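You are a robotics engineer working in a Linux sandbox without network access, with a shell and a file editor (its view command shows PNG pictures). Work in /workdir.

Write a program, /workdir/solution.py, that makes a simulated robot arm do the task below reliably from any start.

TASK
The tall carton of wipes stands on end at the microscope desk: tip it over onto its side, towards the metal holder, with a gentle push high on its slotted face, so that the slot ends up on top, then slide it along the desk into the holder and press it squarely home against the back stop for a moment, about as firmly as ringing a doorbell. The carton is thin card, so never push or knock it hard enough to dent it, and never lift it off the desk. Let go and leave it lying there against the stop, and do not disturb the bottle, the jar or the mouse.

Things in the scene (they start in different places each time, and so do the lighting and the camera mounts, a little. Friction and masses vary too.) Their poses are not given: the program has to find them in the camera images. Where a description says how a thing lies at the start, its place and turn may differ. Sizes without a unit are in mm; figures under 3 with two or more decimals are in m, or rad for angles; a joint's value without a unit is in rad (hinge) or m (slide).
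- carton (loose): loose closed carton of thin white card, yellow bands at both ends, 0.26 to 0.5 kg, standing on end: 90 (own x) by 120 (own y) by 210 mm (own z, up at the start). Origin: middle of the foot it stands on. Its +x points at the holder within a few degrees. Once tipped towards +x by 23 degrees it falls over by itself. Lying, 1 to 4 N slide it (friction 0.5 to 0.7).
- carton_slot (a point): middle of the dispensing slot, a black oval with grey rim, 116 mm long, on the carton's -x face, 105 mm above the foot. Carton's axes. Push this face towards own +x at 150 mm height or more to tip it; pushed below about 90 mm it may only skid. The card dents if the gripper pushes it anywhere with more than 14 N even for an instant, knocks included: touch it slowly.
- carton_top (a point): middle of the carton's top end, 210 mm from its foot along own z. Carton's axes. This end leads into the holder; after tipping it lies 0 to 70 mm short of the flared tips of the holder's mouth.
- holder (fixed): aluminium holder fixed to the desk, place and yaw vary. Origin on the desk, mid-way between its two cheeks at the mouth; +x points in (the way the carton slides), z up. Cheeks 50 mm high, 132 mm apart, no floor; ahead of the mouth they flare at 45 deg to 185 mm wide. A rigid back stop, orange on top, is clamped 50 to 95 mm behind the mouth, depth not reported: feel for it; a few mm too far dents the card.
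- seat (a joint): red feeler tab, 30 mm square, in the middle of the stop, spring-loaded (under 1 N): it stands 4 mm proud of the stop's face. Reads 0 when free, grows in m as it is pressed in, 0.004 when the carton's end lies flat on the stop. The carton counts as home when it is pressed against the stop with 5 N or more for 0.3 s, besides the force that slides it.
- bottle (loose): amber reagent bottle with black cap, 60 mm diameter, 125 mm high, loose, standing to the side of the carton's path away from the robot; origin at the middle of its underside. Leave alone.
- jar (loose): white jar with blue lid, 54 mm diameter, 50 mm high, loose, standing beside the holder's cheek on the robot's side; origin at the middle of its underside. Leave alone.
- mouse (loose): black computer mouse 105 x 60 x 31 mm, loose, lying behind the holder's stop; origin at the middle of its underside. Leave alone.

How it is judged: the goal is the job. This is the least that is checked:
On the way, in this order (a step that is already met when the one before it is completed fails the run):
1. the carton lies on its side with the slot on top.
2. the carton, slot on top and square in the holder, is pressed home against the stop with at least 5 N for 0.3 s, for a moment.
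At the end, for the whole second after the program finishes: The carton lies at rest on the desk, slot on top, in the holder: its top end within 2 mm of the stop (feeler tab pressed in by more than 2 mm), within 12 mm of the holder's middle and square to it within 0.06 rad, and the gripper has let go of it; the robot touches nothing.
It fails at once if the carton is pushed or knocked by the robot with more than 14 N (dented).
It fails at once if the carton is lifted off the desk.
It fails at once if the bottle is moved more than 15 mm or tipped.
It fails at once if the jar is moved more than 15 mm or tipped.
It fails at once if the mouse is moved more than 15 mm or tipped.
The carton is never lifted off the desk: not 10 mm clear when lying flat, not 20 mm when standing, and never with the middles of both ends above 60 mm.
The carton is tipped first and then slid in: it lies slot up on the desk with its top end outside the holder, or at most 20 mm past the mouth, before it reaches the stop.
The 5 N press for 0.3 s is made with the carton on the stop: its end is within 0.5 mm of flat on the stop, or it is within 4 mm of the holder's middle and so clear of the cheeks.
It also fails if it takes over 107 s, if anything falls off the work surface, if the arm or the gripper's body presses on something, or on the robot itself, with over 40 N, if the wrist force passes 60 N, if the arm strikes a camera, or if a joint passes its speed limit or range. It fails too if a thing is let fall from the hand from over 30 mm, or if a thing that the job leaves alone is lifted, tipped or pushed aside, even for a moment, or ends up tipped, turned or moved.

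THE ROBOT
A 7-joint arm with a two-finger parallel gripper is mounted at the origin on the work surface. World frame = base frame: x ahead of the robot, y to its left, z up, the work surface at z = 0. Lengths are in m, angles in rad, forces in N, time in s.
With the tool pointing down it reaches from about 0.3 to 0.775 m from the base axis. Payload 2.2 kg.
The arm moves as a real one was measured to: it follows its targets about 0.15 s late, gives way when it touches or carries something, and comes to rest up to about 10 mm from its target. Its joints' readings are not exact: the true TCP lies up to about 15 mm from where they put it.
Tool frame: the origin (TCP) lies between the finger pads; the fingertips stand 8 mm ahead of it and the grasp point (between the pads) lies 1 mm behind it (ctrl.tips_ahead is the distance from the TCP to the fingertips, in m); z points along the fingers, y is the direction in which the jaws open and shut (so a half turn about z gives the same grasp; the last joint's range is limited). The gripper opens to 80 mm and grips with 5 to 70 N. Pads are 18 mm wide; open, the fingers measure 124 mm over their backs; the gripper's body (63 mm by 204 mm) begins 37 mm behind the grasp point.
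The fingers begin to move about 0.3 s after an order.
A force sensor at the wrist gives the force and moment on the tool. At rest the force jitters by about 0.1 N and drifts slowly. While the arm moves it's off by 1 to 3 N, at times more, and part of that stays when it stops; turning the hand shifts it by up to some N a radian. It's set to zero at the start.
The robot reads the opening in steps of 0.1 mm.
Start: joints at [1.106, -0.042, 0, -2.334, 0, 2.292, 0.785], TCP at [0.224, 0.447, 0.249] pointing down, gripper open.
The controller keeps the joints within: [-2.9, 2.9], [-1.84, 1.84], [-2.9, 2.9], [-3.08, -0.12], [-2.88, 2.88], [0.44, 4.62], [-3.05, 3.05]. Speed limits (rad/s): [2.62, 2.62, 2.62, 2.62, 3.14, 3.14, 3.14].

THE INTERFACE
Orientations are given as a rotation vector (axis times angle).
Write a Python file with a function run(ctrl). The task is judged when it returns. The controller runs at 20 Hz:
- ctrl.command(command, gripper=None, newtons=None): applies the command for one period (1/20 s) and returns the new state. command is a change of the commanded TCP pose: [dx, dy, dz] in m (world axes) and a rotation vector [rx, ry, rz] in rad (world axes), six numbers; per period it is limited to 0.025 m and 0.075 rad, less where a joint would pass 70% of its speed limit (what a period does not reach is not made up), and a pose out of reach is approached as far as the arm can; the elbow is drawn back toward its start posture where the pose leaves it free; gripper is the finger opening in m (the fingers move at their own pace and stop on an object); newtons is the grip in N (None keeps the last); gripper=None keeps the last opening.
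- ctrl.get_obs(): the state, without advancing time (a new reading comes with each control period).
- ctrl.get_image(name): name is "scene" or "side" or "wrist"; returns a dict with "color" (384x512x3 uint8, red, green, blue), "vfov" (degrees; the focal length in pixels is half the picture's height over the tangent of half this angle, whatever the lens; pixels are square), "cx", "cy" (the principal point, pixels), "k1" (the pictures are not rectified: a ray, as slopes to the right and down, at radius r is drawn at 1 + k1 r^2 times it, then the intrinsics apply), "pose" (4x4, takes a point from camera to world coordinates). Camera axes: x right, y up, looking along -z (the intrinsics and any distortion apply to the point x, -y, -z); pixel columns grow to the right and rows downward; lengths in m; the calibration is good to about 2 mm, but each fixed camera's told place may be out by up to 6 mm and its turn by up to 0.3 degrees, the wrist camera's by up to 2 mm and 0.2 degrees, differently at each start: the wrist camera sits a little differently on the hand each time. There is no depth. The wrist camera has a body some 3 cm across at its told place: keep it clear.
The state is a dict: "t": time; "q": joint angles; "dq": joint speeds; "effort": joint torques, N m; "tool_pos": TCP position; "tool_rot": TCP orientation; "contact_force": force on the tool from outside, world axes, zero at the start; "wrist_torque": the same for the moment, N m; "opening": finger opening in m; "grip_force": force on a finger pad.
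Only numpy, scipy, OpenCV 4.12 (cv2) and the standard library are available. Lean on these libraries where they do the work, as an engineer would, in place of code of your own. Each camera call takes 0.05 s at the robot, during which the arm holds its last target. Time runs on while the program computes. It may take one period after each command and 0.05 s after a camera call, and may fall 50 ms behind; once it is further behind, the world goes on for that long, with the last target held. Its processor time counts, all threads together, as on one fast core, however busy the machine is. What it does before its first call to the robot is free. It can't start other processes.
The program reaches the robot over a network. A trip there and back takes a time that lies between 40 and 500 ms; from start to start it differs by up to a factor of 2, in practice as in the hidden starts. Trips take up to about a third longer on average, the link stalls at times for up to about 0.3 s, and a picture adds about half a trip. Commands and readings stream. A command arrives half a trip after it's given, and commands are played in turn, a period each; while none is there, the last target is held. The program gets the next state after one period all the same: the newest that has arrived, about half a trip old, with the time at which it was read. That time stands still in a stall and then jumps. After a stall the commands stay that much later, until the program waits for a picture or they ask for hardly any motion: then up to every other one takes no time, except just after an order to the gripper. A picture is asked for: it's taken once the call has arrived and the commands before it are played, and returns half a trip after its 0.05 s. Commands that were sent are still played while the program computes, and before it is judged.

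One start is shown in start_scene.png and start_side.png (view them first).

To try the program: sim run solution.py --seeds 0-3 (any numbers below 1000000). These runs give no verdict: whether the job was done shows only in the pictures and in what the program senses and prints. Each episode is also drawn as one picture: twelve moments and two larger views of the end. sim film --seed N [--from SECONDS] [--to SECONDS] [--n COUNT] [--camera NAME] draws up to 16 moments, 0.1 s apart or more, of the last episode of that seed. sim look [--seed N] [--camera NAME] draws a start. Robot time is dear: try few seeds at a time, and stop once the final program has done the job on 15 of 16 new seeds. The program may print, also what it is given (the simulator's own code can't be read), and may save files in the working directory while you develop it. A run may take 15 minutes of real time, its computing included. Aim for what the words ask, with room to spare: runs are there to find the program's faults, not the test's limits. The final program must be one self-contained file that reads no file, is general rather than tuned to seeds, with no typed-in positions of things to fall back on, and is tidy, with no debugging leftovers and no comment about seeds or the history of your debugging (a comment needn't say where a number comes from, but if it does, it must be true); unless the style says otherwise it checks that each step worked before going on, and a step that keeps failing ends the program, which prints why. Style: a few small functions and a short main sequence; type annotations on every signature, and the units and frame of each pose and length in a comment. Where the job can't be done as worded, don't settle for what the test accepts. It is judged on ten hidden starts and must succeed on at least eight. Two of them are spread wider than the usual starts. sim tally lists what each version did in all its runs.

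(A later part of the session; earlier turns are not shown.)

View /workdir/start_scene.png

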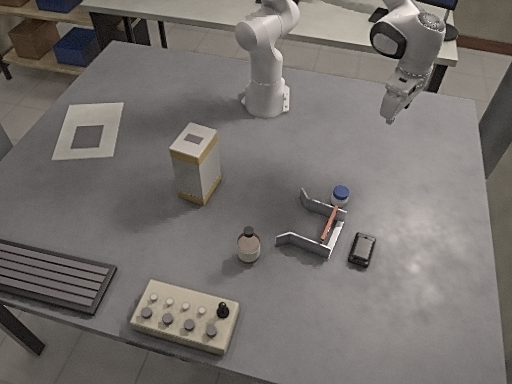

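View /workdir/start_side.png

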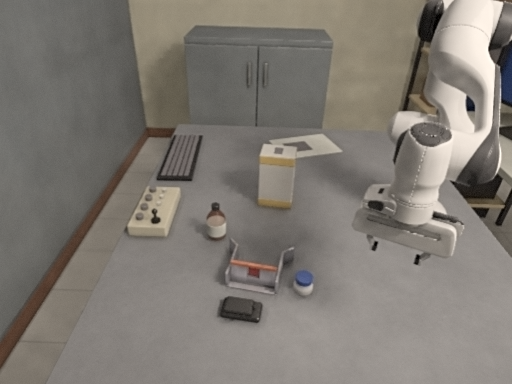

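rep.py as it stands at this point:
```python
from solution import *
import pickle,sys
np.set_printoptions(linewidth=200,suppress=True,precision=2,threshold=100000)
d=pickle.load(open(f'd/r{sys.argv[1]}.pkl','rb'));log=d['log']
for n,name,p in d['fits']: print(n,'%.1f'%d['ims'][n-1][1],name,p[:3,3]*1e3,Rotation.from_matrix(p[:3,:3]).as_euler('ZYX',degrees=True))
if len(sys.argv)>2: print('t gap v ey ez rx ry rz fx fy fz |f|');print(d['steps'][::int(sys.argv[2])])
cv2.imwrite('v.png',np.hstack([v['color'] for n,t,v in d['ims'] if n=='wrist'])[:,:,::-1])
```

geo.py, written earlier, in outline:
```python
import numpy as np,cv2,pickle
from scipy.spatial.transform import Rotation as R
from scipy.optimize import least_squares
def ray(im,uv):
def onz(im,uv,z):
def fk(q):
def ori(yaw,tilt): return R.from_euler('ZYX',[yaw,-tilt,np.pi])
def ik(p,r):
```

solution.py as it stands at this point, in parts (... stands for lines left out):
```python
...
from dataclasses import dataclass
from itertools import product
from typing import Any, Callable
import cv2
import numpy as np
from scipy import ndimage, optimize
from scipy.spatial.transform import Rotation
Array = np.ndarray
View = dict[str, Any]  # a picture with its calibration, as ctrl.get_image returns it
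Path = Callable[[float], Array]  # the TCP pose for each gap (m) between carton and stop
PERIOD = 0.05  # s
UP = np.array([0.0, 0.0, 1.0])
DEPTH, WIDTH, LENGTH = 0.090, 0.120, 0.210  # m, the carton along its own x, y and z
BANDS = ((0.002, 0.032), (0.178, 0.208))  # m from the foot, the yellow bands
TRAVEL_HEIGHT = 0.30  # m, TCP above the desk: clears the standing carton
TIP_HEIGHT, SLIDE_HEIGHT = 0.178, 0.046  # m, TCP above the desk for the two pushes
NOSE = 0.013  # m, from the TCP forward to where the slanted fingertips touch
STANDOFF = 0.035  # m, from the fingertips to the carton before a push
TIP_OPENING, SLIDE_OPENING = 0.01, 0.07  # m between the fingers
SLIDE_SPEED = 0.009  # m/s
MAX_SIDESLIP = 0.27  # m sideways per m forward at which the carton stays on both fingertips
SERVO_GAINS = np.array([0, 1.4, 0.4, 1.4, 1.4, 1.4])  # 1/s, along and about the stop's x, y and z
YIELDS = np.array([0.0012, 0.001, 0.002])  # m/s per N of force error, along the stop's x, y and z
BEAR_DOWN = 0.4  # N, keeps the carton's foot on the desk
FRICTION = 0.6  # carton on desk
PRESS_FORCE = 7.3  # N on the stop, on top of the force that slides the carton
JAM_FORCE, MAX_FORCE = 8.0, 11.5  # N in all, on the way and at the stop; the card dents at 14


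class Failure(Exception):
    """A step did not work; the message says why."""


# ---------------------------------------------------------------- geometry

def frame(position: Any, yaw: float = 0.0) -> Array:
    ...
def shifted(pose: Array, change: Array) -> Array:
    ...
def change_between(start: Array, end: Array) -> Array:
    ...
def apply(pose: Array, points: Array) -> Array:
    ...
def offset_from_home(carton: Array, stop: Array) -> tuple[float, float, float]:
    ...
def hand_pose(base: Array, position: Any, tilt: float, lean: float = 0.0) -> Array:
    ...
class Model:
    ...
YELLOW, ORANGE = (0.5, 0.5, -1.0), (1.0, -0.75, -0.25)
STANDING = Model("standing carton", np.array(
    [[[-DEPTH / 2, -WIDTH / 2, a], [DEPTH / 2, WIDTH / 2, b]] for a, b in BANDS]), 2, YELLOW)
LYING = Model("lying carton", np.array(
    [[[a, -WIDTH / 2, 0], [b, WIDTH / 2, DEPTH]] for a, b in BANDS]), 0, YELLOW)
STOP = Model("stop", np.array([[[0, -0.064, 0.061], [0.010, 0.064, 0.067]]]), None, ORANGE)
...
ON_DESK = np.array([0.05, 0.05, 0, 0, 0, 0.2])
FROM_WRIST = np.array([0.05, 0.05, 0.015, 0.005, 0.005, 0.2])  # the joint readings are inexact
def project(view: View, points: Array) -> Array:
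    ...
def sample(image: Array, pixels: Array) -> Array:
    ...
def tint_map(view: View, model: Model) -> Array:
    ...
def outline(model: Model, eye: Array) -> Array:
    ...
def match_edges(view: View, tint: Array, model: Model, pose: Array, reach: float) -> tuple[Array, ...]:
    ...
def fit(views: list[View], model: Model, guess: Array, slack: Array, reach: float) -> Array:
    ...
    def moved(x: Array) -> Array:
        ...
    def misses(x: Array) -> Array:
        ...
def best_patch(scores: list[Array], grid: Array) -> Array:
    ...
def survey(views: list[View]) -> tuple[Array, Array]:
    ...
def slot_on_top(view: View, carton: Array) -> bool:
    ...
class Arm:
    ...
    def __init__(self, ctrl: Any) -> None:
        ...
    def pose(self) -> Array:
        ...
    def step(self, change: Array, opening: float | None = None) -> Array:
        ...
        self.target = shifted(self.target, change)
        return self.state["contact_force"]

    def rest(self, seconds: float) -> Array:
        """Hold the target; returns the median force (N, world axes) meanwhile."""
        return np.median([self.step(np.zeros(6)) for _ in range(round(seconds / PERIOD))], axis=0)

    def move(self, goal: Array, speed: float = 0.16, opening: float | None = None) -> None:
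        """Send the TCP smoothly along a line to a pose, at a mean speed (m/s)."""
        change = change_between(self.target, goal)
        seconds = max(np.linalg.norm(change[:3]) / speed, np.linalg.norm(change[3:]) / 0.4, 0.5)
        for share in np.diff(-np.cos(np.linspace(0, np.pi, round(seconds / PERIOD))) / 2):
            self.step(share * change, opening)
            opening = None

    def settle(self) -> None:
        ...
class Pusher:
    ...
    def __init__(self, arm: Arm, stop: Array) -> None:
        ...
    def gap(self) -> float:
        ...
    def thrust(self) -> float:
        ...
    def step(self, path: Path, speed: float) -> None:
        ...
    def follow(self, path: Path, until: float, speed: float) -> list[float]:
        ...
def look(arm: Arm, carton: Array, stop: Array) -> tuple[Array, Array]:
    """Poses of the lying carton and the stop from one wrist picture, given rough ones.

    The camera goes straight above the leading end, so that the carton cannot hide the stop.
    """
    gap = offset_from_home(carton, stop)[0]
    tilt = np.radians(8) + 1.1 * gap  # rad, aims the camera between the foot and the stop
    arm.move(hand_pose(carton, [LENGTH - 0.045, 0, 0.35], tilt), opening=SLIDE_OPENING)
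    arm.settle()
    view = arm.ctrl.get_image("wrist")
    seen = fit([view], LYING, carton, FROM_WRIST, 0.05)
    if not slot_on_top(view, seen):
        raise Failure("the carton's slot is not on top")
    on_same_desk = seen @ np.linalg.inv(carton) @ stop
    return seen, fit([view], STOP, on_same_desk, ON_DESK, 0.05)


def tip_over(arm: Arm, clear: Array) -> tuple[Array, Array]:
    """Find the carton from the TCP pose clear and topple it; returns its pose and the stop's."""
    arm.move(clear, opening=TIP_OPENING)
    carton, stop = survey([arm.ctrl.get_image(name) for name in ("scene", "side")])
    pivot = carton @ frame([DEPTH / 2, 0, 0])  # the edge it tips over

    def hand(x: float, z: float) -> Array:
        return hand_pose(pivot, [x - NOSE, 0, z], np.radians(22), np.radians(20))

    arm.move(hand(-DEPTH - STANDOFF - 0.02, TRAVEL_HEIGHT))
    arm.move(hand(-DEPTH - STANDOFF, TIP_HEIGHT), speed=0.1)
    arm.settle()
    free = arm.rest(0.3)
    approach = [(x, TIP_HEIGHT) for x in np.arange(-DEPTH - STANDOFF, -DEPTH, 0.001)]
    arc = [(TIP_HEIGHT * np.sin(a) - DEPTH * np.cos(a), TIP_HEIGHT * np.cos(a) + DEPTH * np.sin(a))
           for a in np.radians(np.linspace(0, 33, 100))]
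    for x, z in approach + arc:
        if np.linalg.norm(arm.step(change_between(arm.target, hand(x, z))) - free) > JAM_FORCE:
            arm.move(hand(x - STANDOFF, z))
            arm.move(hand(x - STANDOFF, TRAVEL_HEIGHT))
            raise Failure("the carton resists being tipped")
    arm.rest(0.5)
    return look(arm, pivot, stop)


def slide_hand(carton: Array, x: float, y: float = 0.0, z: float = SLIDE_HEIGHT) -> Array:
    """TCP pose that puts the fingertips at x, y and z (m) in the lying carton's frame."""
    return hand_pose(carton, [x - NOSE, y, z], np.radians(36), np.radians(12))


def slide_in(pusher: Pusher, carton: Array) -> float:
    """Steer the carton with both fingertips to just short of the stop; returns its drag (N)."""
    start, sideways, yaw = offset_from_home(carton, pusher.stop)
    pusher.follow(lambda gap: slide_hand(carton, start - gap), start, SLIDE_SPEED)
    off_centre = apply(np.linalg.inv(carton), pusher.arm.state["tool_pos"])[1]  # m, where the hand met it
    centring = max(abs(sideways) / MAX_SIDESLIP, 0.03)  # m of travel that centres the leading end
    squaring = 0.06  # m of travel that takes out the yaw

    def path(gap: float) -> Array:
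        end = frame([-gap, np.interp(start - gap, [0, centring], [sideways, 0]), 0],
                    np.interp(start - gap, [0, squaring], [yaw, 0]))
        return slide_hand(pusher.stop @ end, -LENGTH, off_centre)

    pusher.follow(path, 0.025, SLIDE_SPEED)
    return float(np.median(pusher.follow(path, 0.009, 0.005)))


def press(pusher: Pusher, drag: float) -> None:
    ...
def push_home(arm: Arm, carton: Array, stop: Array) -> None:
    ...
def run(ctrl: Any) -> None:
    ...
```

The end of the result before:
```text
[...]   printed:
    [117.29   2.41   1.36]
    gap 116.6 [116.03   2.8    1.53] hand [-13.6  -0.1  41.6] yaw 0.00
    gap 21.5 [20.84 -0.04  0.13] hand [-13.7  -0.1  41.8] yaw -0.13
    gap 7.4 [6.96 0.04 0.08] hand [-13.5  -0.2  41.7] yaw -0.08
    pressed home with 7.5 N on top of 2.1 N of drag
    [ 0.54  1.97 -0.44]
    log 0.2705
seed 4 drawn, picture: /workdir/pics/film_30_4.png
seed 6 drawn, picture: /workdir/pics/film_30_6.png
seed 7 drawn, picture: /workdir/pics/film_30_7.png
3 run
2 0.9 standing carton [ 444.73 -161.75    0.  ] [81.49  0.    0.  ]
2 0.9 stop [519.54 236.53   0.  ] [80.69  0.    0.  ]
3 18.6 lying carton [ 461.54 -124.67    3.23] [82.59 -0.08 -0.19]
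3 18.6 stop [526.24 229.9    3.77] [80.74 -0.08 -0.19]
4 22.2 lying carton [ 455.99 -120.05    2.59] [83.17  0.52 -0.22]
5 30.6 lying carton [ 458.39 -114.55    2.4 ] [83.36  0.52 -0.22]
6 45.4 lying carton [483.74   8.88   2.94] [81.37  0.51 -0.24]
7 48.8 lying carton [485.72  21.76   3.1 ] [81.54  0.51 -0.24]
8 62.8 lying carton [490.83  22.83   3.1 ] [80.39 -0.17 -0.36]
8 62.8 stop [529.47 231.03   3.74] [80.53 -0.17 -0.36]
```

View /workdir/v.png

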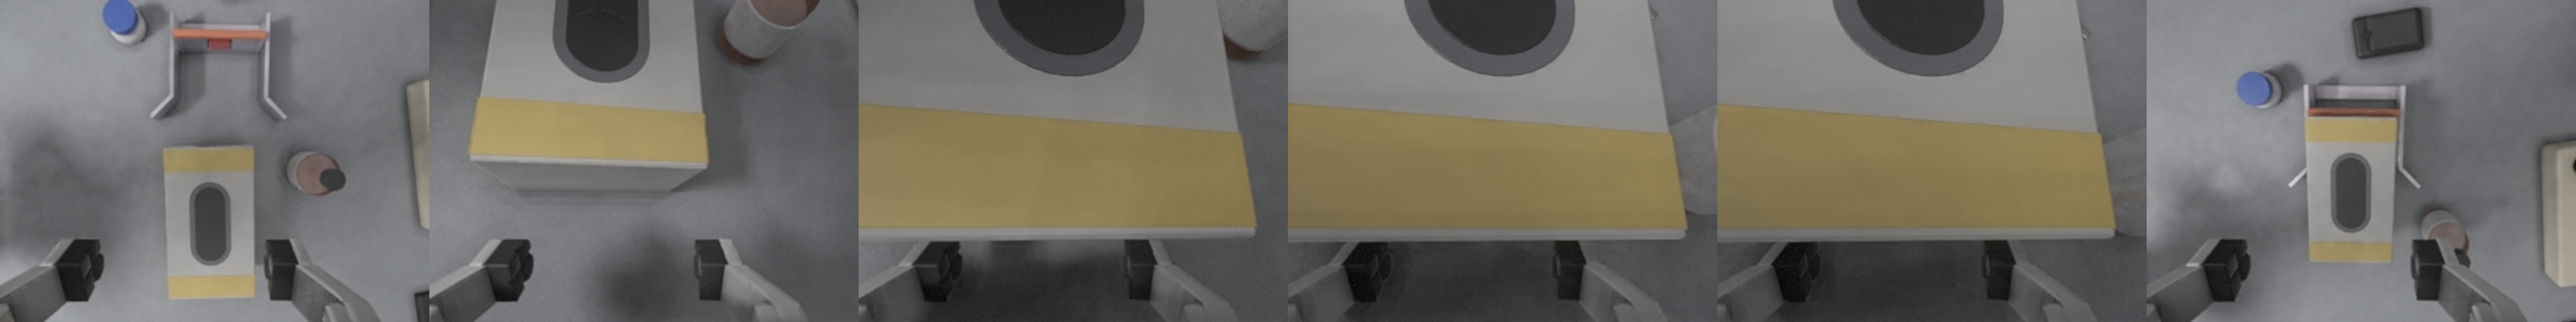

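```bash
cd /workdir; python3 - <<'E'
s=open('/workdir/solution.py').read()
s=s[:s.index('def slide_in(')]+'''def get_behind(arm: Arm, carton: Array, stop: Array) -> tuple[Pusher, Array]:
    """Come down behind the lying carton; returns a pusher and the carton's pose from there."""
    arm.move(slide_hand(carton, -STANDOFF, z=0.11))
    arm.settle()
    # The joint readings err differently down here: measure the carton again, and move the stop with it.
    near = fit([arm.ctrl.get_image("wrist")], LYING, carton, FROM_WRIST, 0.02)
    arm.move(slide_hand(near, -STANDOFF), speed=0.06)
    arm.settle()
    return Pusher(arm, near @ np.linalg.inv(carton) @ stop), near


def meet(pusher: Pusher, carton: Array) -> Path:
    """Bring both fingertips onto the carton's foot; returns the path that steers it in from there."""
    start, sideways, yaw = offset_from_home(carton, pusher.stop)
    pusher.follow(lambda gap: slide_hand(carton, start - gap), start, SLIDE_SPEED)
    off_centre = apply(np.linalg.inv(carton), pusher.arm.state["tool_pos"])[1]  # m
    centring = max(abs(sideways) / MAX_SIDESLIP, 0.02)  # m of travel that centres the leading end
    squaring = max(abs(yaw) / MAX_CURVATURE, 0.02)  # m of travel that takes out the yaw

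    def path(gap: float) -> Array:
        end = frame([-gap, np.interp(start - gap, [0, centring], [sideways, 0]), 0],
                    np.interp(start - gap, [0, squaring], [yaw, 0]))
        return slide_hand(pusher.stop @ end, -LENGTH, off_centre)

    return path


def press(pusher: Pusher, path: Path) -> None:
    """Feel for the stop, slowing as the force builds, and keep the carton pressed on it for 1 s."""
    drag = MAX_DRAG
    if pusher.gap() > 0.025:  # there is room to measure the force that slides the carton
        pusher.follow(path, 0.025, SLIDE_SPEED)
        drag = float(np.median(pusher.follow(path, 0.009, SLIDE_SPEED / 2)))
    held, firm = pusher.arm.pose, 0
    for _ in range(round(15 / PERIOD)):
        on_stop, total = pusher.thrust() - drag, np.linalg.norm(pusher.force)
        to_go = min(PRESS_FORCE - on_stop, MAX_FORCE - total)  # N
        firm = firm + 1 if to_go < 0.8 and on_stop > PRESS_FORCE - 1.5 else 0
        if firm * PERIOD >= 1.0:
            print(f"pressed with {on_stop:.1f} N on top of {drag:.1f} N of drag")
            return
        if total > MAX_FORCE + 1 or pusher.gap() < -0.015:
            break
        pusher.step(lambda gap: held, min(YIELDS[0] * to_go, 0.004))
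    raise Failure("no steady press against the stop")


def stroke(arm: Arm, carton: Array, stop: Array) -> tuple[Array, Array, bool]:
    """Push the carton into the mouth or, if it is there, press it home; let go and look.

    Returns the new poses of the carton and the stop, and whether the press was made.
    """
    in_mouth = offset_from_home(carton, stop)[0] < IN_MOUTH + 0.015
    pusher, carton = get_behind(arm, carton, stop)
    pressed = False
    try:
        path = meet(pusher, carton)
        if in_mouth:
            press(pusher, path)
            pressed = True
        else:
            pusher.follow(path, IN_MOUTH, SLIDE_SPEED)
    except Failure as failure:
        print(failure)
    carton = pusher.stop @ frame([-LENGTH - pusher.gap(), 0, 0])
    arm.move(shifted(arm.target, np.r_[-0.04 * stop[:3, 0], 0, 0, 0]), speed=0.025)
    arm.move(shifted(arm.target, np.r_[0.12 * UP, 0, 0, 0]))
    return *look(arm, carton, pusher.stop), pressed


def lay_down(arm: Arm) -> tuple[Array, Array]:
    """Tip the carton over, with one more try if that fails; returns its pose and the stop's."""
    clear = arm.target  # where the arm hides nothing from the fixed cameras
    try:
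        return tip_over(arm)
    except Failure as failure:
        print(f"{failure}; trying again")
    arm.move(shifted(arm.target, np.r_[max(TRAVEL_HEIGHT - arm.target[2, 3], 0) * UP, 0, 0, 0]))
    arm.move(clear)
    arm.settle()
    return tip_over(arm)


def run(ctrl: Any) -> None:
    """Tip the carton, then push it until it has been pressed home and is seen to lie there."""
    arm = Arm(ctrl)
    try:
        carton, stop = lay_down(arm)
        while arm.state["t"] < LAST_STROKE:
            carton, stop, pressed = stroke(arm, carton, stop)
            gap, sideways, yaw = offset_from_home(carton, stop)
            print(f"carton {1000 * gap:.1f} mm from the stop, {1000 * sideways:.1f} mm off centre, "
                  f"{yaw:.3f} rad askew")
            if pressed and gap < 0.003 and abs(sideways) < 0.004 and abs(yaw) < 0.015:
                print("the carton is home")
                return
        raise Failure("the carton is not home, and there is no time for another push")
    except Failure as failure:
        print(f"giving up: {failure}")
'''
s=s.replace('''def tip_over(arm: Arm, clear: Array) -> tuple[Array, Array]:
    """Find the carton from the TCP pose clear and topple it; returns its pose and the stop's."""
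    arm.move(clear, opening=TIP_OPENING)
''','''def tip_over(arm: Arm) -> tuple[Array, Array]:
    """Find the standing carton and topple it; returns its lying pose and the stop's."""
''').replace("STANDOFF - 0.02, TRAVEL_HEIGHT))","STANDOFF - 0.02, TRAVEL_HEIGHT), opening=TIP_OPENING)")
s=s.replace("            arm.move(hand(x - STANDOFF, TRAVEL_HEIGHT))\n","")
s=s.replace("SERVO_GAINS =","MAX_CURVATURE = 1.0  # rad of turn per m forward, likewise\nIN_MOUTH = 0.045  # m short of the stop: between the cheeks, however the stop is set\nSERVO_GAINS =")
s=s.replace("PRESS_FORCE = 7.3","MAX_DRAG = 3.5  # N, slides the heaviest carton on the roughest desk\nPRESS_FORCE = 7.3")
s=s.replace("the card dents at 14\n","the card dents at 14\nLAST_STROKE = 79.0  # s, a push begun later might overrun the time allowed\n")
open('/workdir/solution.py','w').write(s)
E
cat > tail3.py <<'E'

_stroke=stroke
_n=[0]
def stroke(arm,carton,stop):
    if _n[0]==0:
        y=offset_from_home(carton,stop)[1];print('start',np.round(np.array(offset_from_home(carton,stop))*[1e3,1e3,57.3],1))
        stop=stop@frame([0,np.sign(y)*.013,0])
    _n[0]+=1
    return _stroke(arm,carton,stop)
E
cat solution.py tail.py tail3.py > dev.py; sim run dev.py --seeds 4,5;python3 rep.py 0.3035 12
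```

```text
seed 4: ran (92.59 s, 0.17 s of it while the program computed)
  peaks (forces smoothed over 0.04 s; joint_speed as a share of its limit): {'wrist_N': 9.56, 'joint_speed': 0.4}
  printed:
    start [150.2  13.5   1.9]
    the carton jams 85 mm short of the stop
    carton 86.6 mm from the stop, 13.9 mm off centre, 0.002 rad askew
    the carton jams 87 mm short of the stop
    carton 86.5 mm from the stop, 13.8 mm off centre, 0.003 rad askew
    the carton jams 87 mm short of the stop
    carton 86.5 mm from the stop, 13.7 mm off centre, 0.004 rad askew
    the carton jams 87 mm short of the stop
    carton 86.4 mm from the stop, 13.6 mm off centre, 0.006 rad askew
    giving up: the carton is not home, and there is no time for another push
    log 0.3035
seed 5: ran (88.67 s, 0.22 s of it while the program computed)
  peaks (forces smoothed over 0.04 s; joint_speed as a share of its limit): {'wrist_N': 10.56, 'joint_speed': 0.45}
  printed:
    start [125.5 -11.9  -2.8]
    the carton jams 63 mm short of the stop
    carton 62.5 mm from the stop, -13.9 mm off centre, 0.002 rad askew
    the carton jams 63 mm short of the stop
    carton 62.4 mm from the stop, -14.1 mm off centre, 0.004 rad askew
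    the carton jams 63 mm short of the stop
    carton 62.4 mm from the stop, -14.0 mm off centre, 0.005 rad askew
    the carton jams 63 mm short of the stop
    carton 62.5 mm from the stop, -14.1 mm off centre, 0.003 rad askew
    giving up: the carton is not home, and there is no time for another push
    log 0.2755
seed 4 drawn, picture: /workdir/pics/film_32_4.png
seed 5 drawn, picture: /workdir/pics/film_32_5.png
2 run
2 0.5 standing carton [ 444.68 -161.83    0.  ] [81.58  0.    0.  ]
2 0.5 stop [519.85 236.53   0.  ] [80.64  0.    0.  ]
3 18.1 lying carton [ 461.63 -124.31    3.06] [82.58 -0.06 -0.26]
3 18.1 stop [526.26 230.     3.53] [80.72 -0.07 -0.25]
4 21.8 lying carton [ 456.11 -119.62    2.61] [83.15  0.55 -0.28]
5 42.7 lying carton [466.92 -61.02   3.96] [80.89  0.27 -0.49]
5 42.7 stop [527.76 229.58   2.69] [80.78  0.27 -0.49]
6 45.7 lying carton [461.47 -55.     2.85] [81.41  0.63 -0.51]
7 58.6 lying carton [466.86 -61.15   4.02] [80.9   0.28 -0.56]
7 58.6 stop [527.68 229.34   2.68] [80.7   0.28 -0.56]
8 61.7 lying carton [461.64 -54.97   2.77] [81.42  0.6  -0.58]
9 75.0 lying carton [467.22 -61.1    3.89] [80.93  0.28 -0.61]
9 75.0 stop [527.78 229.42   2.58] [80.69  0.28 -0.61]
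10 78.1 lying carton [461.89 -54.93   2.76] [81.46  0.6  -0.61]
11 91.1 lying carton [467.56 -61.11   3.9 ] [81.01  0.25 -0.67]
11 91.1 stop [527.78 229.37   2.79] [80.68  0.24 -0.67]
t gap v ey ez rx ry rz fx fy fz |f|
[[ 24.82 181.92   9.    -0.2    3.42  -0.08  -0.72  -0.19   0.03   0.08  -0.06   0.11]
 [ 25.42 178.71   9.    -0.48   2.37  -0.32  -0.44   0.22  -0.04   0.14   0.16   0.22]
 [ 26.02 173.48   9.    -0.07   0.99  -0.31  -0.01   0.36   0.08   0.22  -0.28   0.36]
 [ 26.62 168.16   9.    -0.02   0.39  -0.03   0.05   0.1    0.04  -0.1   -0.12   0.16]
 [ 27.22 162.93   9.     0.31  -0.18   0.1    0.08   0.12  -0.33   0.13  -0.1    0.37]
 [ 27.82 157.8    9.     0.44  -0.73   0.15   0.14   0.27   0.33   0.15  -0.27   0.45]
 [ 28.42 152.79   9.     0.62  -1.11   0.21   0.2    0.44   0.26   0.37  -0.13   0.47]
 [ 29.02 151.24   9.     0.5   -1.37   0.17   0.46   0.29   2.69  -0.36  -1.28   3.  ]
 [ 29.62 146.73   9.    -0.88  -1.21   0.11   0.23   0.15   3.13  -0.14  -0.1    3.14]
 [ 30.22 142.38   9.    -1.43  -1.61   0.2   -0.06  -0.21   4.35  -0.14  -2.01   4.8 ]
 [ 30.82 137.95   9.    -1.94  -1.87   0.27  -0.28  -0.5    5.09  -0.11  -3.43   6.14]
 [ 31.42 130.18   9.    -0.82  -1.41   0.45  -0.53  -0.34   2.9    0.62   0.49   3.01]
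 [ 32.02 125.59   9.     0.01  -1.43   0.2   -0.42  -0.39   2.9    0.88   0.34   3.05]
 [ 32.62 120.5    9.    -0.39  -1.49  -0.05  -0.08  -0.16   3.33   0.29  -0.16   3.35]
 [ 33.22 115.01   9.     0.02  -1.42  -0.06   0.02  -0.16   3.24   0.46  -0.11   3.28]
 [ 33.82 109.04   9.     0.18  -1.33  -0.01   0.01  -0.04   3.05   0.38  -0.35   3.1 ]
 [ 34.42 103.24   9.    -0.14  -1.24  -0.02   0.     0.05   3.48   0.18  -0.02   3.48]
 [ 35.02  97.61   9.    -0.26  -1.17  -0.03   0.     0.03   3.45   0.22  -0.24   3.47]
 [ 35.62  91.87   9.    -0.2   -1.12  -0.02   0.    -0.     3.2    0.28  -0.19   3.21]
 [ 36.22  86.46   9.    -0.21  -1.04  -0.01   0.    -0.01   3.29   0.28  -0.27   3.32]
 [ 36.82  85.63   9.    -0.39  -0.88  -0.13   0.43  -0.23   6.56  -0.01  -0.58   6.59]
 [ 48.87 118.32   9.     0.78   3.52   0.37  -0.7   -0.46  -0.01   0.04   0.04   0.06]
 [ 49.47 113.02   9.    -0.72   2.06   0.16  -0.22  -0.09   0.1   -0.08  -0.55   0.56]
 [ 50.07 107.92   9.     0.04   1.07   0.1    0.1    0.28   0.35  -0.17  -0.26   0.47]
 [ 50.67 102.99   9.     0.82   0.2    0.09   0.23   0.65   0.04   0.17   0.22   0.28]
 [ 51.27  97.78   9.     0.58  -0.65   0.09   0.16   0.47  -0.26   0.07   0.17   0.32]
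 [ 51.87  92.37   9.    -0.09  -1.07   0.1   -0.01  -0.07   0.14   0.1   -0.27   0.32]
 [ 52.47  87.8    9.    -0.2   -1.1    0.07  -0.03  -0.21   0.75  -0.22  -0.21   0.8 ]
 [ 53.07  87.03   9.    -0.33  -1.36  -0.1    0.22  -0.28   4.32  -1.35  -3.08   5.47]
 [ 64.83 118.36   9.     1.03   3.52   0.42  -0.67  -0.39  -0.04  -0.22  -0.12   0.25]
 [ 65.43 113.44   9.    -0.5    2.22   0.2   -0.23  -0.06  -0.3   -0.42  -0.08   0.52]
 [ 66.03 108.37   9.     0.23   0.94   0.16   0.11   0.3    0.02  -0.3   -0.11   0.32]
 [ 66.63 103.47   9.     1.02   0.02   0.16   0.25   0.67  -0.07  -0.27  -0.16   0.32]
 [ 67.23  98.07   9.     0.5   -0.42   0.14   0.09   0.19   0.19  -0.23   0.06   0.3 ]
 [ 67.83  92.71   9.     0.1   -0.86   0.03  -0.03  -0.07  -0.06  -0.26  -0.09   0.28]
 [ 68.43  87.75   9.     0.06  -1.07  -0.05  -0.09  -0.07   0.33  -0.28  -0.27   0.51]
 [ 69.03  87.03   9.    -0.1   -1.34  -0.15   0.18  -0.22   3.83  -1.46  -2.87   5.  ]
 [ 81.11 118.35   9.     1.1    3.52   0.44  -0.66  -0.37  -0.13   0.03   0.02   0.14]
 [ 81.71 114.18   9.    -0.33   2.41   0.22  -0.32  -0.14  -0.21   0.43  -0.13   0.49]
 [ 82.31 109.14   9.    -0.45   1.08   0.12   0.06   0.22  -0.18   0.26   0.03   0.32]
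 [ 82.91 104.2    9.     0.44   0.03   0.12   0.22   0.58  -0.14   0.34  -0.02   0.37]
 [ 83.51  99.01   9.     0.34  -0.86   0.13   0.17   0.46  -0.02   0.53   0.08   0.54]
 [ 84.11  93.56   9.    -0.27  -1.19   0.13  -0.01  -0.08  -0.21   0.16   0.07   0.27]
 [ 84.71  88.4    9.    -0.26  -1.5    0.01  -0.09  -0.11  -0.05   0.27   0.01   0.27]
 [ 85.31  87.13   9.    -0.44  -1.77  -0.13   0.17  -0.2    2.99  -0.73  -2.18   3.77]
 [ 85.91  86.58   9.    -0.49  -1.86  -0.16   0.29  -0.22   6.66  -1.94  -4.27   8.14]]
```

```bash
cd /workdir; python3 - <<'E'
s=open('/workdir/solution.py').read()
s=s.replace("0.01, 0.07  #","0.01, 0.08  #").replace("MAX_SIDESLIP = 0.27","MAX_SIDESLIP = 0.45")
s=s.replace('''    """Bring both fingertips onto the carton's foot; returns the path that steers it in from there."""
    start, sideways, yaw = offset_from_home(carton, pusher.stop)
    pusher.follow(lambda gap: slide_hand(carton, start - gap), start, SLIDE_SPEED)
''','''    """Bring both fingertips onto the carton's foot; returns the path that steers it in from there.

    The card binds on the flares, so the leading end is centred as early as it can be.
    """
    start, sideways, yaw = offset_from_home(carton, pusher.stop)
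    outside = np.clip(sideways / 2, -0.007, 0.007)  # m, leverage for the fingertip that steers
    pusher.follow(lambda gap: slide_hand(carton, start - gap, outside), start, SLIDE_SPEED)
''')
open('/workdir/solution.py','w').write(s)
E
cat > tail3.py <<'E'

_stroke=stroke
_n=[0]
def stroke(arm,carton,stop):
    global IN_MOUTH
    _n[0]+=1
    if _n[0]==1:
        g,y,_=offset_from_home(carton,stop);print('start',np.round(np.array(offset_from_home(carton,stop))*[1e3,1e3,57.3],1))
        stop=stop@frame([0,y+np.sign(y)*.02,0]);IN_MOUTH=g-.026
        r=_stroke(arm,carton,stop);IN_MOUTH=.045;return r
    return _stroke(arm,carton,stop)
E
cat solution.py tail.py tail3.py > dev.py; sim run dev.py --seeds 4,5,6;python3 rep.py 0.3035 12
```

```text
seed 4: ran (91.83 s, 0.22 s of it while the program computed)
  peaks (forces smoothed over 0.04 s; joint_speed as a share of its limit): {'wrist_N': 10.84, 'joint_speed': 0.48}
  printed:
    start [150.2  13.5   1.9]
    carton 119.6 mm from the stop, 18.7 mm off centre, -0.033 rad askew
    carton 41.1 mm from the stop, -0.3 mm off centre, -0.010 rad askew
    pressed with 7.2 N on top of 2.9 N of drag
    carton 2.0 mm from the stop, 0.4 mm off centre, -0.002 rad askew
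    the carton is home
    log 0.3035
seed 5: ran (84.66 s, 0.21 s of it while the program computed)
  peaks (forces smoothed over 0.04 s; joint_speed as a share of its limit): {'wrist_N': 9.8, 'joint_speed': 0.49}
  printed:
    start [125.4 -12.   -2.8]
    carton 95.2 mm from the stop, -20.9 mm off centre, -0.004 rad askew
    carton 42.3 mm from the stop, 0.3 mm off centre, -0.003 rad askew
    pressed with 7.4 N on top of 2.3 N of drag
    carton 1.5 mm from the stop, -0.7 mm off centre, -0.002 rad askew
    the carton is home
    log 0.2755
seed 6: ran (91.18 s, 0.18 s of it while the program computed)
  peaks (forces smoothed over 0.04 s; joint_speed as a share of its limit): {'wrist_N': 9.96, 'joint_speed': 0.43}
  printed:
    start [157.    7.5   0.6]
    carton 131.0 mm from the stop, 16.6 mm off centre, -0.018 rad askew
    carton 42.6 mm from the stop, 1.7 mm off centre, 0.002 rad askew
    pressed with 6.9 N on top of 1.9 N of drag
    carton 1.1 mm from the stop, 1.3 mm off centre, 0.002 rad askew
    the carton is home
    log 0.2819
seed 4 drawn, picture: /workdir/pics/film_35_4.png
seed 5 drawn, picture: /workdir/pics/film_35_5.png
seed 6 drawn, picture: /workdir/pics/film_35_6.png
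3 run
2 0.5 standing carton [ 444.68 -161.83    0.  ] [81.58  0.    0.  ]
2 0.5 stop [519.85 236.53   0.  ] [80.64  0.    0.  ]
3 18.1 lying carton [ 461.63 -124.31    3.05] [82.59 -0.07 -0.25]
3 18.1 stop [526.27 230.     3.54] [80.7  -0.07 -0.25]
4 21.8 lying carton [ 456.11 -119.57    2.6 ] [83.15  0.51 -0.28]
5 37.5 lying carton [448.56 -92.1    3.96] [78.92  0.22 -0.5 ]
5 37.5 stop [526.51 229.04   2.82] [80.8   0.24 -0.49]
6 40.6 lying carton [443.73 -85.87   2.61] [79.39  0.6  -0.52]
7 61.6 lying carton [486.56 -17.86   3.83] [80.13  0.43 -0.64]
7 61.6 stop [528.9  229.68   1.94] [80.7   0.44 -0.64]
8 64.7 lying carton [480.99 -11.7    3.16] [80.65  0.7  -0.66]
9 90.4 lying carton [494.36  21.15   3.23] [80.39  0.49 -0.77]
9 90.4 stop [530.15 230.07   1.44] [80.49  0.49 -0.77]
t gap v ey ez rx ry rz fx fy fz |f|
[[ 24.82 181.92   9.     6.79   3.42  -0.08  -0.72  -0.19   0.04   0.08  -0.07   0.11]
 [ 25.42 178.42   9.     4.39   2.72  -0.47  -0.34   0.4   -0.04   0.16   0.17   0.24]
 [ 26.02 173.01   9.     1.43   1.47  -0.17   0.09   0.3    0.09   0.21  -0.26   0.35]
 [ 26.62 167.94   9.    -0.77   0.54   0.02   0.01   0.03   0.05  -0.11  -0.11   0.16]
 [ 27.22 162.93   9.    -1.27  -0.6    0.05  -0.06   0.07  -0.32   0.15  -0.1    0.37]
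 [ 27.82 157.74   9.    -0.14  -1.58   0.13   0.06   0.22   0.34   0.16  -0.27   0.46]
 [ 28.42 152.66   9.     0.32  -2.12   0.19   0.16   0.37   0.27   0.38  -0.13   0.48]
 [ 29.02 151.14   9.     0.23  -2.38   0.14   0.42   0.23   2.74  -0.27  -1.26   3.03]
 [ 29.62 146.87   9.    -2.32  -2.21   0.07   0.32   0.35   3.26   0.11  -0.21   3.27]
 [ 30.22 143.12   9.    -3.25  -2.97   0.27  -0.15  -0.42   5.04   0.62  -3.25   6.03]
 [ 30.82 135.35   9.    -3.02  -2.51   0.67  -0.47  -0.63   2.85   1.39  -0.43   3.2 ]
 [ 31.42 129.63   9.    -1.02  -2.39   0.4   -0.39  -0.4    2.49   1.31   0.76   2.91]
 [ 32.02 125.13   9.     0.06  -2.71  -0.07  -0.31  -0.18   2.52   1.52   0.53   2.99]
 [ 43.93 150.11   9.    -6.26   3.07   0.28  -0.69  -0.46   0.08   0.28   0.14   0.32]
 [ 44.53 144.71   9.    -1.42  -0.05   0.35  -0.1    0.2    0.05  -0.06  -0.15   0.17]
 [ 45.13 139.75   9.     0.69  -1.34   0.33   0.2    0.7   -0.01   0.04  -0.01   0.05]
 [ 45.73 134.39   9.     0.42  -1.5    0.11   0.1    0.33   0.18   0.03  -0.18   0.25]
 [ 46.33 128.98   9.    -0.12  -1.49  -0.02  -0.02  -0.     0.12  -0.25  -0.17   0.33]
 [ 46.93 123.85   9.    -0.02  -1.62  -0.03  -0.1   -0.06  -0.17   0.19  -0.1    0.28]
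 [ 47.53 120.26   9.    -0.11  -1.77  -0.08  -0.02  -0.11   1.4   -0.44  -0.73   1.64]
 [ 48.13 119.62   9.    -0.23  -2.01  -0.14   0.18  -0.24   4.83  -1.87  -3.72   6.38]
 [ 48.73 112.53   9.     4.07  -1.24  -0.22  -0.12  -0.1    2.13   0.15   1.55   2.64]
 [ 49.33 106.46   9.     5.17  -0.06  -0.51   0.02   0.4    1.96  -0.11   1.33   2.37]
 [ 49.92 101.12   9.     2.77   2.32  -0.69   0.2    0.33   1.8   -1.05   1.2    2.4 ]
 [ 50.53  96.41   9.     0.43   1.53  -0.3   -0.07  -0.3    2.98  -1.38  -0.52   3.32]
 [ 51.13  91.21   9.    -0.17   1.47  -0.19  -0.15  -0.48   3.13  -1.21  -0.7    3.43]
 [ 51.73  85.83   9.     0.38   1.45  -0.01  -0.04  -0.05   3.22  -1.03  -0.85   3.49]
 [ 52.33  81.1    9.     0.15   1.45   0.04   0.11   0.23   3.79  -1.31  -1.05   4.14]
 [ 52.93  79.66   9.    -0.6    1.67  -0.08   0.51   0.25   6.24  -1.46  -1.25   6.53]
 [ 53.53  71.56   9.    -1.38   1.67   0.23   0.25   0.46   3.39  -0.51  -0.79   3.52]
 [ 54.13  65.9    9.    -1.73   1.53   0.48  -0.16   0.31   3.43  -0.27  -0.55   3.48]
 [ 54.73  60.08   9.    -2.12   1.11   0.61  -0.45  -0.49   3.31  -0.89  -1.24   3.64]
 [ 55.33  56.83   9.    -2.25   0.71   0.34  -0.23  -0.73   5.49  -0.87  -3.96   6.83]
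 [ 55.93  50.02   9.    -2.16   0.69   0.18  -0.19  -0.38   4.53   0.33  -2.68   5.27]
 [ 67.65  73.34   9.     2.25   3.44   0.62  -0.6   -0.22  -0.    -0.01  -0.2    0.2 ]
 [ 68.25  69.18   9.     1.54   2.6    0.39  -0.18   0.1    0.21  -0.1    0.01   0.23]
 [ 68.85  64.29   9.     1.27   1.38   0.22   0.22   0.53  -0.14  -0.09  -0.24   0.3 ]
 [ 69.45  59.02   9.     0.71   0.88   0.09   0.14   0.3    0.13   0.06  -0.14   0.2 ]
 [ 70.05  53.68   9.     0.35   0.41   0.     0.01   0.02   0.25   0.07  -0.04   0.26]
 [ 70.65  48.59   9.     0.31  -0.01  -0.01  -0.06  -0.03   0.19  -0.11  -0.1    0.24]
 [ 71.25  43.64   9.     0.29  -0.16  -0.03  -0.14  -0.03   0.33   0.11  -0.2    0.4 ]
 [ 71.85  41.8    9.     0.01  -0.27  -0.09   0.01  -0.12   1.94  -1.46  -1.05   2.65]
 [ 72.45  39.12   9.     0.1   -0.03  -0.19   0.1   -0.24   3.28  -0.5   -0.29   3.33]
 [ 73.05  33.52   9.     1.08   0.08  -0.17  -0.07  -0.03   2.69   0.53   0.48   2.79]
 [ 73.65  28.81   9.     0.4   -0.04  -0.28  -0.     0.29   3.    -0.19  -0.48   3.04]
 [ 74.25  24.05   4.5   -0.32   0.02  -0.41   0.07   0.42   3.44  -0.26  -1.43   3.73]
 [ 74.85  19.86   4.5   -0.2    0.15  -0.32   0.06   0.41   3.21   0.06  -0.6    3.27]
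 [ 75.45  17.18   4.5   -0.04   0.18  -0.08   0.04   0.17   3.42  -0.26  -0.48   3.46]
 [ 76.05  14.39   4.5    0.12   0.21   0.02  -0.     0.01   3.42  -0.34  -0.71   3.51]
 [ 76.65  11.43   4.5    0.2    0.31   0.04  -0.03  -0.04   3.2   -0.2   -0.45   3.23]
 [ 77.25   8.43   4.     0.02   0.01   0.     0.    -0.     2.94  -0.3    0.13   2.96]
 [ 77.85   5.91   4.     0.06  -0.01   0.01   0.01  -0.05   3.11  -0.31  -0.49   3.16]
 [ 78.45   3.72   4.     0.06   0.03   0.     0.03  -0.08   3.37  -0.2   -0.37   3.39]
 [ 79.05   1.48   4.     0.08   0.06  -0.01   0.04  -0.06   3.8   -0.15  -0.47   3.83]
 [ 79.65   1.18   4.    -0.    -0.03  -0.03   0.17  -0.15   5.95  -1.21  -1.72   6.31]
 [ 80.25   0.93   3.81  -0.01  -0.11  -0.03   0.23  -0.17   7.68  -1.6   -3.09   8.43]
 [ 80.85   0.72   1.11  -0.08  -0.18  -0.04   0.29  -0.12   9.44  -2.52  -4.53  10.77]
 [ 81.45   0.63   0.74  -0.23   0.1   -0.03   0.38  -0.14   9.88  -3.75  -2.56  10.88]
 [ 82.05   0.62   0.69  -0.06   0.4    0.01   0.48  -0.15   9.51  -1.85   0.44   9.7 ]
 [ 82.65   0.56   1.25   0.27   0.33   0.04   0.51  -0.19   9.16  -1.06  -0.16   9.22]
 [ 83.25   0.55   1.85   0.3    0.24   0.07   0.51  -0.33   9.39  -1.14  -1.04   9.52]
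 [ 83.85   0.51   1.48   0.3    0.26   0.06   0.54  -0.33   9.71  -0.9   -0.9    9.79]
 [ 84.45   0.44   0.54   0.54   0.29   0.14   0.3   -0.32   9.87  -0.29  -0.1    9.88]
 [ 85.05   0.43   0.07   0.75   0.31   0.21   0.09  -0.32   9.78   1.09   0.58   9.85]]
```

```bash
cd /workdir; python3 - <<'E'
s=open('/workdir/solution.py').read()
a=s.index('def meet(');b=s.index('def press(')
s=s[:a]+'''def centre(pusher: Pusher, carton: Array) -> Path:
    """Meet the carton's foot with both fingertips and steer its leading end onto the holder's axis.

    The card binds on the flares, so this is done in as short a distance as it can be.
    Returns the path, which goes on to the stop.
    """
    start, sideways, yaw = offset_from_home(carton, pusher.stop)
    outside = np.clip(sideways / 2, -0.007, 0.007)  # m, leverage for the fingertip that steers
    for until, speed in ((start + 0.006, SLIDE_SPEED), (start, CREEP_SPEED)):
        pusher.follow(lambda gap: slide_hand(carton, start - gap, outside), until, speed)
    landed = apply(np.linalg.inv(carton), pusher.arm.state["tool_pos"])[1]  # m, hand's y on the foot

    # Travel (m) over which each error is taken out. A yaw towards the axis is kept while it helps.
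    centring = max(abs(sideways) / MAX_SIDESLIP, 0.015)
    helping = centring - 0.015 if yaw * sideways < 0 else 0.0
    squaring = max(abs(yaw) / MAX_CURVATURE, 0.015)

    def path(gap: float) -> Array:
        end = frame([-gap, np.interp(start - gap, [0, centring], [sideways, 0]), 0],
                    np.interp(start - gap, [helping, helping + squaring], [yaw, 0]))
        return slide_hand(pusher.stop @ end, -LENGTH, landed)

    pusher.follow(path, max(start - centring, 0.025), CREEP_SPEED)
    return path


'''+s[b:]
s=s.replace("path = meet(","path = centre(")
s=s.replace('''    if pusher.gap() > 0.025:  # there is room to measure the force that slides the carton
        pusher.follow(path, 0.025, SLIDE_SPEED)
        drag = float(np.median(pusher.follow(path, 0.009, SLIDE_SPEED / 2)))
''','''    if pusher.gap() > 0.018:  # there is room to measure the force that slides the carton
        drag = float(np.median(pusher.follow(path, 0.008, CREEP_SPEED)[-50:]))
''')
s=s.replace("SLIDE_SPEED = 0.009  # m/s","SLIDE_SPEED, CREEP_SPEED, PRESS_SPEED = 0.010, 0.0055, 0.0035  # m/s").replace("to_go, 0.004))","to_go, PRESS_SPEED))")
s=s.replace("LAST_STROKE = 79.0  # s, a push begun later might overrun the time allowed\n","TIME_LIMIT = 107.0  # s\nSTROKE_TIME = 26.0  # s that a push of the lying carton takes, besides sliding it\n")
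s=s.replace('''        while arm.state["t"] < LAST_STROKE:
''','''        gap = offset_from_home(carton, stop)[0]
        while arm.state["t"] + STROKE_TIME + gap / CREEP_SPEED < TIME_LIMIT:
''')
s=s.replace("speed: float = 0.16","speed: float = 0.18")
open('/workdir/solution.py','w').write(s)
E
cat > reach.py <<'E'
from solution import *
from geo import ik,R
for x,y,yaw in ((.63,-.17,101),(.685,-.23,102),(.72,-.25,106),(.38,-.25,74),(.36,-.02,74),(.62,0,75)):
    c=frame([x,y,0],np.radians(yaw));p=c@frame([.045,0,0]);print(x,y,yaw)
    for n,T in (('over',hand_pose(p,[-.158,0,.3],np.radians(22),np.radians(20))),('tip',hand_pose(p,[-.138,0,.178],np.radians(22),np.radians(20))),('look',hand_pose(p,[.165,0,.35],.3)),('near',slide_hand(p,-.035,z=.11)),('low',slide_hand(p,-.035))):
        print('  ',n,*ik(T[:3,3],R.from_matrix(T[:3,:3])))
E
python3 reach.py; cat solution.py tail.py > dev.py; sim run dev.py --seeds 1,8,11,12
```

```text
0.63 -0.17 101
   over [-0.53  0.54 -0.   -1.42  0.54  1.9  -1.77] 0.0
   tip [-0.49  0.63 -0.   -1.58  0.62  2.13 -1.89] 0.0
   look [-0.03  0.15  0.   -1.82  0.31  1.89 -1.11] 0.0
   near [-0.42  0.73  0.   -1.58  0.68  1.97 -1.85] 0.0
   low [-0.42  0.86 -0.   -1.54  0.71  2.04 -1.91] 0.0
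0.685 -0.23 102
   over [-0.58  1.01 -0.   -0.62  0.51  1.58 -1.66] 0.0
   tip [-0.54  0.94 -0.   -1.05  0.55  1.91 -1.81] 0.0
   look [-0.12  0.34  0.   -1.56  0.29  1.78 -1.19] 0.0
   near [-0.48  1.02  0.   -1.08  0.61  1.76 -1.76] 0.0
   low [-0.47  1.14  0.   -1.02  0.62  1.81 -1.8 ] 0.0
0.72 -0.25 106
   over [-0.71  1.15  0.52 -0.47  0.05  1.61 -1.6 ] 0.0396
   tip [-0.66  1.3   0.44 -0.47  0.09  1.71 -1.67] 0.016
   look [-0.15  0.44 -0.   -1.4   0.27  1.7  -1.27] 0.0
   near [-0.61  1.39  0.45 -0.47  0.14  1.54 -1.6 ] 0.0103
   low [-0.61  1.47  0.47 -0.47  0.1   1.62 -1.63] 0.0149
0.38 -0.25 74
   over [-0.95 -0.1  -0.   -2.3   0.61  2.12 -1.88] 0.0
   tip [-0.88  0.08 -0.   -2.42  0.79  2.39 -2.08] 0.0
   look [-0.22 -0.35 -0.   -2.4   0.34  2.05 -0.88] 0.0
   near [-0.77  0.25 -0.   -2.4   0.89  2.26 -2.06] 0.0
   low [-0.75  0.42 -0.   -2.35  0.99  2.34 -2.19] 0.0
0.36 -0.02 74
   over [-0.54 -0.7  -0.   -2.87  0.63  2.29 -1.51] 0.0
   tip [-0.36 -0.36 -0.   -2.95  1.07  2.67 -1.89] 0.0
   look [ 0.34 -0.38  0.   -2.47  0.31  2.24 -0.35] 0.0
   near [-0.2  -0.03  0.   -2.81  1.44  2.53 -2.1 ] 0.0
   low [-0.2   0.22  0.   -2.72  1.66  2.53 -2.37] 0.0
0.62 0 75
   over [-0.24  0.06 -0.   -2.17  0.65  2.48 -1.3 ] 0.0
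   tip [-0.16  0.28  0.   -2.2   0.93  2.7  -1.56] 0.0
   look [ 0.23  0.39  0.   -1.52  0.3   2.04 -0.41] 0.0
   near [-0.09  0.49  0.   -2.04  1.17  2.5  -1.67] 0.0
   low [-0.08  0.64  0.   -1.98  1.29  2.54 -1.8 ] 0.0
seed 1: ran (72.86 s, 0.17 s of it while the program computed)
  peaks (forces smoothed over 0.04 s; joint_speed as a share of its limit): {'wrist_N': 8.99, 'joint_speed': 0.41}
  printed:
    carton 45.0 mm from the stop, 1.0 mm off centre, 0.000 rad askew
    pressed with 6.9 N on top of 1.9 N of drag
    carton 1.1 mm from the stop, -0.2 mm off centre, 0.001 rad askew
    the carton is home
    log 0.2663
seed 8: ran (42.08 s, 0.2 s of it while the program computed)
  peaks (forces smoothed over 0.04 s; joint_speed as a share of its limit): {'wrist_N': 2.4, 'joint_speed': 0.62}
  printed:
    the arm does not reach its target; trying again
    giving up: the arm does not reach its target
    log 0.2869
seed 11: ran (70.56 s, 0.17 s of it while the program computed)
  peaks (forces smoothed over 0.04 s; joint_speed as a share of its limit): {'wrist_N': 8.98, 'joint_speed': 0.53}
  printed:
    carton 43.7 mm from the stop, 1.1 mm off centre, 0.001 rad askew
    pressed with 7.3 N on top of 1.5 N of drag
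    carton 1.3 mm from the stop, -0.1 mm off centre, -0.002 rad askew
    the carton is home
    log 0.3041
seed 12: ran (73.8 s, 0.17 s of it while the program computed)
  peaks (forces smoothed over 0.04 s; joint_speed as a share of its limit): {'wrist_N': 11.25, 'joint_speed': 0.56}
  printed:
    carton 42.9 mm from the stop, 1.4 mm off centre, 0.001 rad askew
    pressed with 6.6 N on top of 3.5 N of drag
    carton 1.1 mm from the stop, 0.6 mm off centre, 0.001 rad askew
    the carton is home
    log 0.2935
seed 1 drawn, picture: /workdir/pics/film_39_1.png
seed 8 drawn, picture: /workdir/pics/film_39_8.png
seed 11 drawn, picture: /workdir/pics/film_39_11.png
seed 12 drawn, picture: /workdir/pics/film_39_12.png
4 run
```

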